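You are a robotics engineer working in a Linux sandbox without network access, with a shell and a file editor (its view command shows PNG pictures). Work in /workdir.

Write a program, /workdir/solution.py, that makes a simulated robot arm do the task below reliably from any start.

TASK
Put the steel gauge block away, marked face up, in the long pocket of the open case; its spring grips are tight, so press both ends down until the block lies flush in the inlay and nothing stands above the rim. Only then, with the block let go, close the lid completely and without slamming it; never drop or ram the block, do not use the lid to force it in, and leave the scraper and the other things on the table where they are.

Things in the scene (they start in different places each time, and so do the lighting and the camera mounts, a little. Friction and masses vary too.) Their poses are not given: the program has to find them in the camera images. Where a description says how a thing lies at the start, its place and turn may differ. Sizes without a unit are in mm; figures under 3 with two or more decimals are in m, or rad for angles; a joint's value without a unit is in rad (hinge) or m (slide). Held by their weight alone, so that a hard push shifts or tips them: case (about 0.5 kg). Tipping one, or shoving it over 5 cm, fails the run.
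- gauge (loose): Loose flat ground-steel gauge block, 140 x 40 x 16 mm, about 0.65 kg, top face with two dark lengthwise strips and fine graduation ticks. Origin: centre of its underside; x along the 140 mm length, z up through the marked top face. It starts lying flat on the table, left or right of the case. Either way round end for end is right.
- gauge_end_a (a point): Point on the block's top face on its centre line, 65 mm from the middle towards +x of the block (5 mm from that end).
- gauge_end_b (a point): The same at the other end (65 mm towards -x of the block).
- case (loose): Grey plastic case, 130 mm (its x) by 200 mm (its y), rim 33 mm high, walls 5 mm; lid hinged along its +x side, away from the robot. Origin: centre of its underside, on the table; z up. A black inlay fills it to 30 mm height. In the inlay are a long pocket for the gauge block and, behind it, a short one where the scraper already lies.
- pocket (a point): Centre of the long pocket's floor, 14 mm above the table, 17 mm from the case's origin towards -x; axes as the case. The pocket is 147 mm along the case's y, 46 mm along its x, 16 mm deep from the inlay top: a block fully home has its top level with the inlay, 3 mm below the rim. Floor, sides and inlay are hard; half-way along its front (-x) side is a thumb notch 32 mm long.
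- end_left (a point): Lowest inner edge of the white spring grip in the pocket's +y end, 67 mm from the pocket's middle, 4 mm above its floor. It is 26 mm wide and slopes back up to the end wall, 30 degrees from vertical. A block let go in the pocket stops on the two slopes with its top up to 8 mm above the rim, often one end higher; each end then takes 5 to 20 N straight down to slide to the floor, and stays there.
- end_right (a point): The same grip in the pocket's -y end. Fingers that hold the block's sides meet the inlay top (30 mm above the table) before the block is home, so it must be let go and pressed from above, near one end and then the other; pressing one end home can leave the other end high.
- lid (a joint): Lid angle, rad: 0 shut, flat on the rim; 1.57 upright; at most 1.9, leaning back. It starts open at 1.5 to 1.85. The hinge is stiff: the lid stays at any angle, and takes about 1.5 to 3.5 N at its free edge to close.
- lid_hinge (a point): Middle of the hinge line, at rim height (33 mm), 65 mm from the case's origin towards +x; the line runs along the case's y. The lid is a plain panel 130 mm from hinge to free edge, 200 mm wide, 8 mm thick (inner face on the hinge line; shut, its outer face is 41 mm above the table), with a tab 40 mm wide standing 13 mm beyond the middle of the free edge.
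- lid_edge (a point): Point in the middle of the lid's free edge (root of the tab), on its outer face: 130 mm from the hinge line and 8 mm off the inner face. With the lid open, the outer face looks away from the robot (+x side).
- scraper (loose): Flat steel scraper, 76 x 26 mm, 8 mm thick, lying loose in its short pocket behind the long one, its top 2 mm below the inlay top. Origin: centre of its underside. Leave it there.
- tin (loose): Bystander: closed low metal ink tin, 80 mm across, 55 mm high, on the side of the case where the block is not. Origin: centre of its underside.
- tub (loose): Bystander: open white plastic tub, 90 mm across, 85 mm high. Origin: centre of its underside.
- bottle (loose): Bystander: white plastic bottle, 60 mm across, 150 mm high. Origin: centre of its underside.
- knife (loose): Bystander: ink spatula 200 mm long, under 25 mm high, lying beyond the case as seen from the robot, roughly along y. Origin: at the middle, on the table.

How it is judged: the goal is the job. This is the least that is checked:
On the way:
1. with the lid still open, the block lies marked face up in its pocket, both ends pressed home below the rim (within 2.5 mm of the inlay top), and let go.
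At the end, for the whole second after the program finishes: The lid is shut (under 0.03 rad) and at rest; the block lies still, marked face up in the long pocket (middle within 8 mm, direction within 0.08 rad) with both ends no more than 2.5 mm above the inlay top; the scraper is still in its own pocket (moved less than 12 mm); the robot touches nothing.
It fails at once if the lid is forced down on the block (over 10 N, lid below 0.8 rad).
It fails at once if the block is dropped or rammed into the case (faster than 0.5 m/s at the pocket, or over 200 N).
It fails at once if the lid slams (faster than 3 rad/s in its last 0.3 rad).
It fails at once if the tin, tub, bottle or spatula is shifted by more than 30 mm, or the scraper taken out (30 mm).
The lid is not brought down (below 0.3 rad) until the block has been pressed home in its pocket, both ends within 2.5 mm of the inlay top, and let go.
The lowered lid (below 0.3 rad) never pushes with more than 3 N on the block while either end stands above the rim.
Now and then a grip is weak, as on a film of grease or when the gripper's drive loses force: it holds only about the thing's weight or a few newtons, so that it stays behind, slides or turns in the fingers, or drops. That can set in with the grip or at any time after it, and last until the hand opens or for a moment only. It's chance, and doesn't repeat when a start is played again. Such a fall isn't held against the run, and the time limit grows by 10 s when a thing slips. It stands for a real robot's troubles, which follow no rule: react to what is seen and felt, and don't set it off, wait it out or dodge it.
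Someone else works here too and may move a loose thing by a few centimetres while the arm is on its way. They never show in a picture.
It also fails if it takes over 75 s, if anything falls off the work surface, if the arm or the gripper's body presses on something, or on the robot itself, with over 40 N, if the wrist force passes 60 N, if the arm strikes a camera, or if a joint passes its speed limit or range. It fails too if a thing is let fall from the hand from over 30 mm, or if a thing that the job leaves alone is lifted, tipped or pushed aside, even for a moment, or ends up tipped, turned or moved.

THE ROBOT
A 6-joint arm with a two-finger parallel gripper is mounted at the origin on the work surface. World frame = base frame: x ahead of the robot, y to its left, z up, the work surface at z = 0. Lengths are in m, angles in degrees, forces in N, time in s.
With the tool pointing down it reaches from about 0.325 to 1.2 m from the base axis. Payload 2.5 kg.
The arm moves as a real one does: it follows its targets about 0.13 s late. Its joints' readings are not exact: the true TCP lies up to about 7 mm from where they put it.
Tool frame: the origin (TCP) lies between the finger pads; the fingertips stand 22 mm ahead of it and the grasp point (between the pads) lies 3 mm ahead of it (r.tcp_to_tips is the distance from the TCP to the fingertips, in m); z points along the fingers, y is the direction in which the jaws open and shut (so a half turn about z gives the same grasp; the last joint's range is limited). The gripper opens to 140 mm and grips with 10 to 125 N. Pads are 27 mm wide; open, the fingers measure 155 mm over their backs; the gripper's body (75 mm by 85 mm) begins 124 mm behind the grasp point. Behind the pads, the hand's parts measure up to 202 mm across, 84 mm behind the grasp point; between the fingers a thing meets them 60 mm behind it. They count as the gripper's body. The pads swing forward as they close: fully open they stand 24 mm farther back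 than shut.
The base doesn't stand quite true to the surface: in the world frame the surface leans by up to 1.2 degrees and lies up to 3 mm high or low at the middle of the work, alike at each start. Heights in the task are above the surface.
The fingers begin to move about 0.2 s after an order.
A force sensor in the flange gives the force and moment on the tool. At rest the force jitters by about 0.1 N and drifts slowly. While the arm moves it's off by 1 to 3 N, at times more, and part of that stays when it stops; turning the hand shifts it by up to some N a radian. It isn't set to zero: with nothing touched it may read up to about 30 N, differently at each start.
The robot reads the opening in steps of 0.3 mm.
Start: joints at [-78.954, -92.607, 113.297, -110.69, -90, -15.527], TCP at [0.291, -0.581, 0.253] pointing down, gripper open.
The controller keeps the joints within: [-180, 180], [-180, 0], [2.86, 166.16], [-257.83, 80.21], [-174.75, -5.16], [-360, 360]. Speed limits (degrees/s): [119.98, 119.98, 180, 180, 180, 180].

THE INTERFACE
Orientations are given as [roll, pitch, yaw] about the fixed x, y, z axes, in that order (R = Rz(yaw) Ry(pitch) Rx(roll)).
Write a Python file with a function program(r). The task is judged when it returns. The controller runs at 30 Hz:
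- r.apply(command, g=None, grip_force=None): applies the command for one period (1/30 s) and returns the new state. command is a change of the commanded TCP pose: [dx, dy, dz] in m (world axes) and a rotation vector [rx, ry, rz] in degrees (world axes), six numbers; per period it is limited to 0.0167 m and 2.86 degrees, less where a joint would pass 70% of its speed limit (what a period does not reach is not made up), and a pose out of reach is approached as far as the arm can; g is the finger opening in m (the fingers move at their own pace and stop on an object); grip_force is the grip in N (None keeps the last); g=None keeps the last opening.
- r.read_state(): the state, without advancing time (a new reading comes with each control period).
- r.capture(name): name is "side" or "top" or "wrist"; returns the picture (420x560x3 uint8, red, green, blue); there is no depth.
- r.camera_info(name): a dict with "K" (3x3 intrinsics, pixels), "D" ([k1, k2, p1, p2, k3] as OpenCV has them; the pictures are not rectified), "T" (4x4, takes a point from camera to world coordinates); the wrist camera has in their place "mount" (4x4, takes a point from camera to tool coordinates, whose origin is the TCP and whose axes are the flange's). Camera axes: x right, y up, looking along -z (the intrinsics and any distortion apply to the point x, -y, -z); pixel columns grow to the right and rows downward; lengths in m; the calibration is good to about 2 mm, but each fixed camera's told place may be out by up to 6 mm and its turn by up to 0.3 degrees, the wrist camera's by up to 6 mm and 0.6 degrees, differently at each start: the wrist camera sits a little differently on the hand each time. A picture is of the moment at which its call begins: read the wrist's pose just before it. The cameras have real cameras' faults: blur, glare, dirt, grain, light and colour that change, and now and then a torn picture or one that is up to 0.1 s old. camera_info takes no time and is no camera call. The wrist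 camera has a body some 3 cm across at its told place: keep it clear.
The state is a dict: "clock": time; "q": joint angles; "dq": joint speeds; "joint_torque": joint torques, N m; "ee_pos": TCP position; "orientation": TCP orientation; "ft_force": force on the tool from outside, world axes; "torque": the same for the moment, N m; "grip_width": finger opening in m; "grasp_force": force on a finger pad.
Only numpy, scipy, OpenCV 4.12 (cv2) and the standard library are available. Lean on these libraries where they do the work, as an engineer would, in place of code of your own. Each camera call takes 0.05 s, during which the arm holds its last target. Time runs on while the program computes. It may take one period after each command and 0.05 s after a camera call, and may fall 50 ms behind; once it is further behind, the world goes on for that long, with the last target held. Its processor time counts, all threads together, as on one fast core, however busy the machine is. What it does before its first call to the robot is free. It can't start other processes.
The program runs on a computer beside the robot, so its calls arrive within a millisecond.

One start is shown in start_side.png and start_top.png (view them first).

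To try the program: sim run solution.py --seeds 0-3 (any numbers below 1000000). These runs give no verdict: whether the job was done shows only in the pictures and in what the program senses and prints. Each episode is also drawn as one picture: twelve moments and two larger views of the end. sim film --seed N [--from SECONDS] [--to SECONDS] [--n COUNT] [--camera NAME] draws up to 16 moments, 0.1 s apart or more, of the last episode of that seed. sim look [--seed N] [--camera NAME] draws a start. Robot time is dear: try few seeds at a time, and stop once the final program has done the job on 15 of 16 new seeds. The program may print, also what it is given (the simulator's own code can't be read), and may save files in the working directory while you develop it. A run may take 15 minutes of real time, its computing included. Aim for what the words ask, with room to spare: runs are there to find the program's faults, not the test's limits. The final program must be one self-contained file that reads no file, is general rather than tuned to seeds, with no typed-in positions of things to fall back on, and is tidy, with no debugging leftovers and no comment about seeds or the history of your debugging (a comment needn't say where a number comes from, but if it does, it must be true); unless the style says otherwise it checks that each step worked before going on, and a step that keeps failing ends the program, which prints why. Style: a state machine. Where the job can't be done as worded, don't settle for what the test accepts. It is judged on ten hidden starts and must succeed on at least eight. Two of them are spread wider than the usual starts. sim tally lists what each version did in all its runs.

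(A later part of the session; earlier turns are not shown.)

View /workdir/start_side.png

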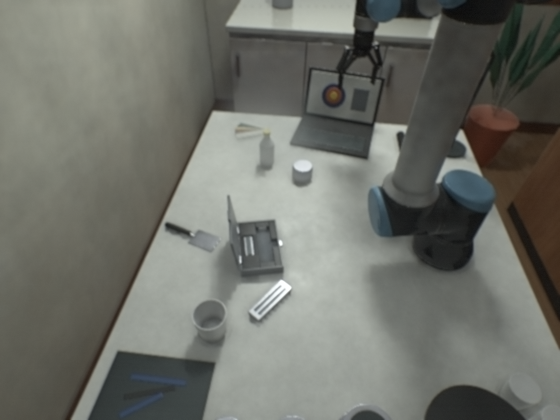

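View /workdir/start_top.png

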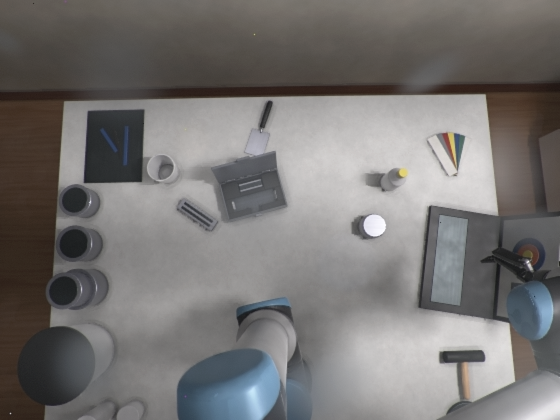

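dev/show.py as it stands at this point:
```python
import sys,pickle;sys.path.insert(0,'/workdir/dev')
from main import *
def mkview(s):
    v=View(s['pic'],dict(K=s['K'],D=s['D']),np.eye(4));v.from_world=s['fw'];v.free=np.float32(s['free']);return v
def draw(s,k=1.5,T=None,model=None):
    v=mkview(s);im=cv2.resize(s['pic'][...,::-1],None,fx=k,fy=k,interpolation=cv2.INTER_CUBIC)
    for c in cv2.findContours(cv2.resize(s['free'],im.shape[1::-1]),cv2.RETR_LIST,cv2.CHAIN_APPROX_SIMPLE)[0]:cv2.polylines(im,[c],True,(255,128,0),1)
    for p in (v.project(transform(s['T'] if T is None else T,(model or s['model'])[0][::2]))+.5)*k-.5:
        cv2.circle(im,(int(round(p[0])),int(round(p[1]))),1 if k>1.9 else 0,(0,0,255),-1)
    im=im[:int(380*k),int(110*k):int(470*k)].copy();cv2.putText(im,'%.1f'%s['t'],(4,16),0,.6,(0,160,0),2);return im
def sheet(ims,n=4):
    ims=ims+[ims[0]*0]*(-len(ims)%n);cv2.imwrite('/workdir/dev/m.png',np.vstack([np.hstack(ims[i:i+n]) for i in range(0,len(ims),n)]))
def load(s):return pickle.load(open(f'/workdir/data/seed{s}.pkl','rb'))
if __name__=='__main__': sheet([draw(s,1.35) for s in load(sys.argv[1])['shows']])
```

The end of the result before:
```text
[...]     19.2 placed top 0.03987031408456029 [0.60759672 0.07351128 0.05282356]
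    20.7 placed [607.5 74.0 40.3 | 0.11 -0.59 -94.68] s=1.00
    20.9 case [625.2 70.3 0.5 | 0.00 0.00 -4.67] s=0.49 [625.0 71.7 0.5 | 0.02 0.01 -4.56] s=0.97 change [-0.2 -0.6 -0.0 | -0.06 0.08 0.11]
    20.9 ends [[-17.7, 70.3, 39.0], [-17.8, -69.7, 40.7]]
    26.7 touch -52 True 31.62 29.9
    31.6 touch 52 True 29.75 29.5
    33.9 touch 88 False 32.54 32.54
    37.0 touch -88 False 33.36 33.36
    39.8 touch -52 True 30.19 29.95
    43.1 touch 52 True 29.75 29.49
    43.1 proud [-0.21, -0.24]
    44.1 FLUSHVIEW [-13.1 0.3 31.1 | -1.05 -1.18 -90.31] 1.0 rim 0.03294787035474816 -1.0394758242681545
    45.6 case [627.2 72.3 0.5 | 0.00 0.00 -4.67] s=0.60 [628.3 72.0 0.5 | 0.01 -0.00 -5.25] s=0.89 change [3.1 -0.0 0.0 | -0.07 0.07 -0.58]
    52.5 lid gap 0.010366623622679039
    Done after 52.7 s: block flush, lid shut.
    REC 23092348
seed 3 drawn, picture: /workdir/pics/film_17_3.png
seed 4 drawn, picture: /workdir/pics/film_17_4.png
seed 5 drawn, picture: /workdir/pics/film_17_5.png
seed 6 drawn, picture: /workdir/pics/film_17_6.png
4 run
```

```bash
cd /workdir/dev; cat > t4.py <<'E'
from show import *
np.set_printoptions(linewidth=200,precision=2,suppress=True)
R=load(5);p=np.zeros(3)
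tr=[x for x in R['trace'] if 37.9<x[2]['clock']<39.3]
for c,g,s in tr:
    p+=c[:3];print('%.2f'%s['clock'],p*1e3,(s['ee_pos']-tr[0][2]['ee_pos'])*1e3,s['ft_force']-tr[0][2]['ft_force'],round(s['grasp_force'],1))
V=[]
for k in (3,4,5,6):
    for s in load(k)['shows']:
        if len(s['model'][0])==len(BLOCK.points):V.append((k,s))
for L,c in((57.4,8),(57,8),(57.8,8),(58.2,8),(57.4,8.1),(57.4,7.9)):
    M=edge_model(dark_rectangle(-L,L,c-4,c+4,0)+dark_rectangle(-L,L,-c-4,-c+4,0),1.5);out=[]
    for k,s in V:
        v=mkview(s);T=s['T'];cam=np.linalg.inv(s['fw'])[:3,3]
        if (cam-T[:3,3])@T[:3,0]<0:T=T@pose(yaw=np.pi)
        m=v.fit(M,pose(*T[:3,3],yaw_of(T)),spread(3,3,10,1,6,3),(4,3,2))
        if m.score>.9:out.append((k,s['t'],m.pose[2,3]*1e3,-np.arcsin(m.pose[2,0])/DEG,v.last[6]*.3))
    out=np.array(out);print(L,c,out[:,3].mean(),out[:,3].std(),out[:,4].mean());print(out[:,2]);print(out[:,3])
E
python3 t4.py
```

```text
37.91 [ 0.    0.   -0.23] [0. 0. 0.] [0. 0. 0.] 0.0
37.94 [ 0.    0.   -0.47] [ 0.   -0.   -0.23] [-0.04  0.47 -0.78] 0.0
37.98 [ 0.   0.  -0.7] [ 0.    0.   -0.47] [0.69 0.78 0.03] 0.0
38.01 [ 0.    0.   -0.93] [ 0.  -0.  -0.7] [-0.26  0.78  2.39] 1.4
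38.04 [ 0.    0.   -1.17] [ 0.1  -0.03 -0.82] [-4.05  2.31 10.85] 5.6
38.08 [ 0.08 -0.03  0.38] [ 0.23 -0.07 -0.86] [-4.38  2.43 13.98] 7.3
38.11 [ 0.08 -0.02  0.27] [ 0.33 -0.11 -0.79] [-3.1   2.08  9.04] 4.7
38.14 [ 0.07 -0.02  0.14] [ 0.25 -0.08 -0.66] [0.09 0.72 0.36] 0.3
38.17 [ 0.07 -0.02  0.01] [ 0.18 -0.05 -0.57] [-0.36  1.36 -0.43] 0.0
38.21 [ 0.07 -0.02 -0.13] [ 0.14 -0.04 -0.53] [ 0.14  0.58 -0.26] 0.0
38.24 [ 0.07 -0.02 -0.26] [ 0.12 -0.03 -0.54] [-0.63  0.71  0.1 ] 0.0
38.27 [ 0.07 -0.02 -0.39] [ 0.11 -0.03 -0.59] [-0.21  0.67 -0.1 ] 0.0
38.31 [ 0.07 -0.02 -0.53] [ 0.1  -0.03 -0.68] [-0.68  0.93  0.75] 0.8
38.34 [ 0.07 -0.02 -0.66] [ 0.14 -0.04 -0.74] [-1.93  1.17  4.63] 2.6
38.38 [ 0.07 -0.02 -0.79] [ 0.17 -0.05 -0.78] [-3.81  1.89  8.49] 4.4
38.41 [ 0.06 -0.02 -0.92] [ 0.24 -0.07 -0.81] [-3.44  1.82  9.46] 5.0
38.44 [ 0.06 -0.01 -1.05] [ 0.33 -0.1  -0.84] [-4.    1.51 11.41] 5.9
38.48 [ 0.05 -0.01 -1.16] [ 0.42 -0.13 -0.86] [-4.45  1.47 12.9 ] 6.9
38.51 [ 0.04 -0.01 -1.28] [ 0.51 -0.16 -0.88] [-4.69  1.57 15.05] 7.7
38.54 [ 0.03 -0.01 -1.38] [ 0.59 -0.19 -0.91] [-5.46  1.47 16.48] 8.6
38.58 [ 0.03 -0.01 -1.48] [ 0.67 -0.22 -0.93] [-5.36  1.28 17.93] 9.4
38.61 [ 0.02 -0.   -1.58] [ 0.76 -0.25 -0.95] [-5.71  1.07 19.42] 10.2
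38.64 [ 0.01 -0.   -1.66] [ 0.83 -0.27 -0.97] [-6.3   1.39 21.09] 10.9
38.67 [-0.   -0.   -1.75] [ 0.9  -0.29 -0.99] [-6.99  1.8  22.71] 11.5
38.71 [-0.02  0.   -1.82] [ 0.96 -0.32 -1.  ] [-7.18  2.03 23.49] 12.2
38.74 [-0.03  0.   -1.9 ] [ 1.02 -0.34 -1.02] [-7.02  1.82 24.5 ] 12.7
38.77 [-0.04  0.01 -1.97] [ 1.08 -0.36 -1.03] [-7.1   1.77 25.84] 13.3
38.81 [-0.06  0.01 -2.03] [ 1.13 -0.37 -1.05] [-7.63  2.13 26.66] 13.8
38.84 [-0.07  0.01 -2.09] [ 1.18 -0.39 -1.06] [-7.63  1.55 27.7 ] 14.3
38.88 [-0.08  0.01 -2.15] [ 1.22 -0.41 -1.07] [-7.54  1.62 29.3 ] 14.7
38.91 [-0.1   0.02 -2.2 ] [ 1.26 -0.42 -1.08] [-8.13  1.84 30.09] 15.1
38.94 [ 1.24 -0.42  0.11] [ 1.3  -0.44 -1.09] [-8.1   1.92 30.37] 15.5
38.98 [ 1.24 -0.42  0.18] [ 1.32 -0.44 -0.96] [-5.89  1.68 19.32] 10.1
39.01 [ 1.25 -0.41  0.5 ] [ 1.32 -0.43 -0.77] [-0.66  0.49  4.33] 2.3
39.04 [ 1.26 -0.29  1.23] [ 1.28 -0.42 -0.63] [-0.12  0.34 -1.12] 0.0
39.08 [1.31 0.12 2.4 ] [ 1.19 -0.36 -0.43] [-0.16  0.02 -0.71] 0.0
39.11 [1.42 1.08 3.89] [ 1.16 -0.29 -0.01] [ 0.15 -0.49 -0.22] 0.0
39.14 [1.63 2.8  5.5 ] [ 1.17 -0.06  0.68] [-0.3  -0.48 -0.4 ] 0.0
39.17 [1.94 5.39 6.97] [1.23 0.47 1.67] [-0.49 -0.29 -0.92] 0.0
39.21 [2.35 8.83 8.1 ] [1.38 1.46 2.88] [-0.6  -0.9  -0.35] 0.0
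39.24 [ 2.85 12.97  8.79] [1.62 3.06 4.2 ] [-0.63 -0.48 -0.03] 0.0
39.27 [ 3.4  17.57  9.08] [1.97 5.34 5.47] [ 0.08 -1.77 -0.37] 0.0
57.4 8 -1.4413796421577558 0.5879139720213683 -0.4211762617682639
[20.91 19.84 19.96 64.4  65.68 40.56 16.41 16.02 17.03 65.41 67.01 40.68 32.96 17.04 18.7  18.98 62.77 64.   37.83 30.8  18.39 20.04 20.54 62.99 63.76 40.39 31.87]
[-2.47 -1.65 -1.68 -1.43 -1.02 -0.48 -1.74 -0.77 -1.15 -0.87 -0.67 -1.72 -1.27 -2.48 -2.4  -2.27 -1.78 -0.94 -1.35 -1.83 -1.42 -1.71 -1.9  -1.38 -0.3  -0.67 -1.58]
57 8 -0.4287481639142973 0.5287054760144628 -0.4179564343148493
[21.63 20.21 20.25 64.64 65.91 40.97 17.29 16.54 17.34 65.76 67.5  41.07 33.34 18.22 19.11 19.35 63.16 64.37 38.22 31.22 19.49 20.41 20.84 63.37 64.03 40.73 32.18]
[-1.19 -0.54 -0.73 -0.55 -0.18  0.46 -0.32  0.41 -0.11  0.13  0.02 -0.8  -0.31 -0.97 -1.32 -1.35 -0.91 -0.09 -0.4  -0.84 -0.   -0.61 -0.97 -0.63  0.57  0.27 -0.6 ]
57.8 8 -2.4150841405826635 0.7082569482182276 -0.42351511535527553
[20.27 19.45 19.66 64.13 65.41 40.24 15.73 15.66 16.78 65.11 66.58 40.34 32.59 16.2  18.3  18.65 62.41 63.61 37.39 30.42 17.54 19.69 20.3  62.67 63.45 40.1  31.61]
[-3.68 -2.65 -2.66 -2.23 -1.82 -1.37 -3.14 -1.94 -2.09 -1.57 -1.45 -2.72 -2.2  -4.01 -3.42 -3.15 -2.59 -1.71 -2.26 -2.78 -2.84 -2.73 -2.78 -2.17 -1.07 -1.63 -2.55]
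58.2 8 -3.3935138650279337 0.8646874771093409 -0.4249059506003404
[19.77 19.11 19.43 63.85 65.14 39.92 15.3  15.45 16.45 64.76 66.27 39.95 32.25 15.53 17.98 18.33 62.09 63.27 37.01 30.04 16.95 19.4  20.09 62.32 63.21 39.85 31.27]
[-4.87 -3.68 -3.56 -3.   -2.57 -2.27 -4.66 -3.14 -3.   -2.39 -2.3  -3.64 -3.24 -5.6  -4.42 -4.02 -3.39 -2.47 -3.17 -3.69 -4.34 -3.72 -3.69 -2.92 -1.87 -2.56 -3.46]
57.4 8.1 0.12075146504255752 0.5273620286153761 -0.48726411352449267
[17.58 17.19 17.75 62.2  63.56 37.84 13.59 13.76 14.83 63.52 65.06 38.17 30.69 14.55 16.18 16.78 60.82 61.98 35.64 28.5  15.86 17.37 18.12 61.02 61.7  37.96 29.53]
[-0.79  0.16 -0.24  0.05  0.32  1.38  0.15  0.76  0.29  0.54  0.63  0.11  0.12 -0.31 -0.71 -0.85 -0.4   0.42  0.01 -0.36  0.46  0.1  -0.18 -0.2   1.02  0.82 -0.04]
57.4 7.9 -2.9586650390425056 0.7379228296502114 -0.35487950630250453
[24.23 22.48 22.2  66.47 67.63 42.8  19.61 19.12 19.46 67.33 68.88 43.37 35.34 20.06 21.38 21.39 64.76 65.96 40.19 33.15 21.39 22.62 22.85 64.99 65.88 42.85 34.09]
[-4.3  -3.19 -3.13 -2.63 -2.16 -1.77 -3.77 -2.81 -2.69 -2.07 -1.92 -3.39 -2.76 -4.64 -3.93 -3.75 -3.07 -2.15 -2.84 -3.29 -3.43 -3.23 -3.38 -2.69 -1.71 -2.22 -2.95]
```

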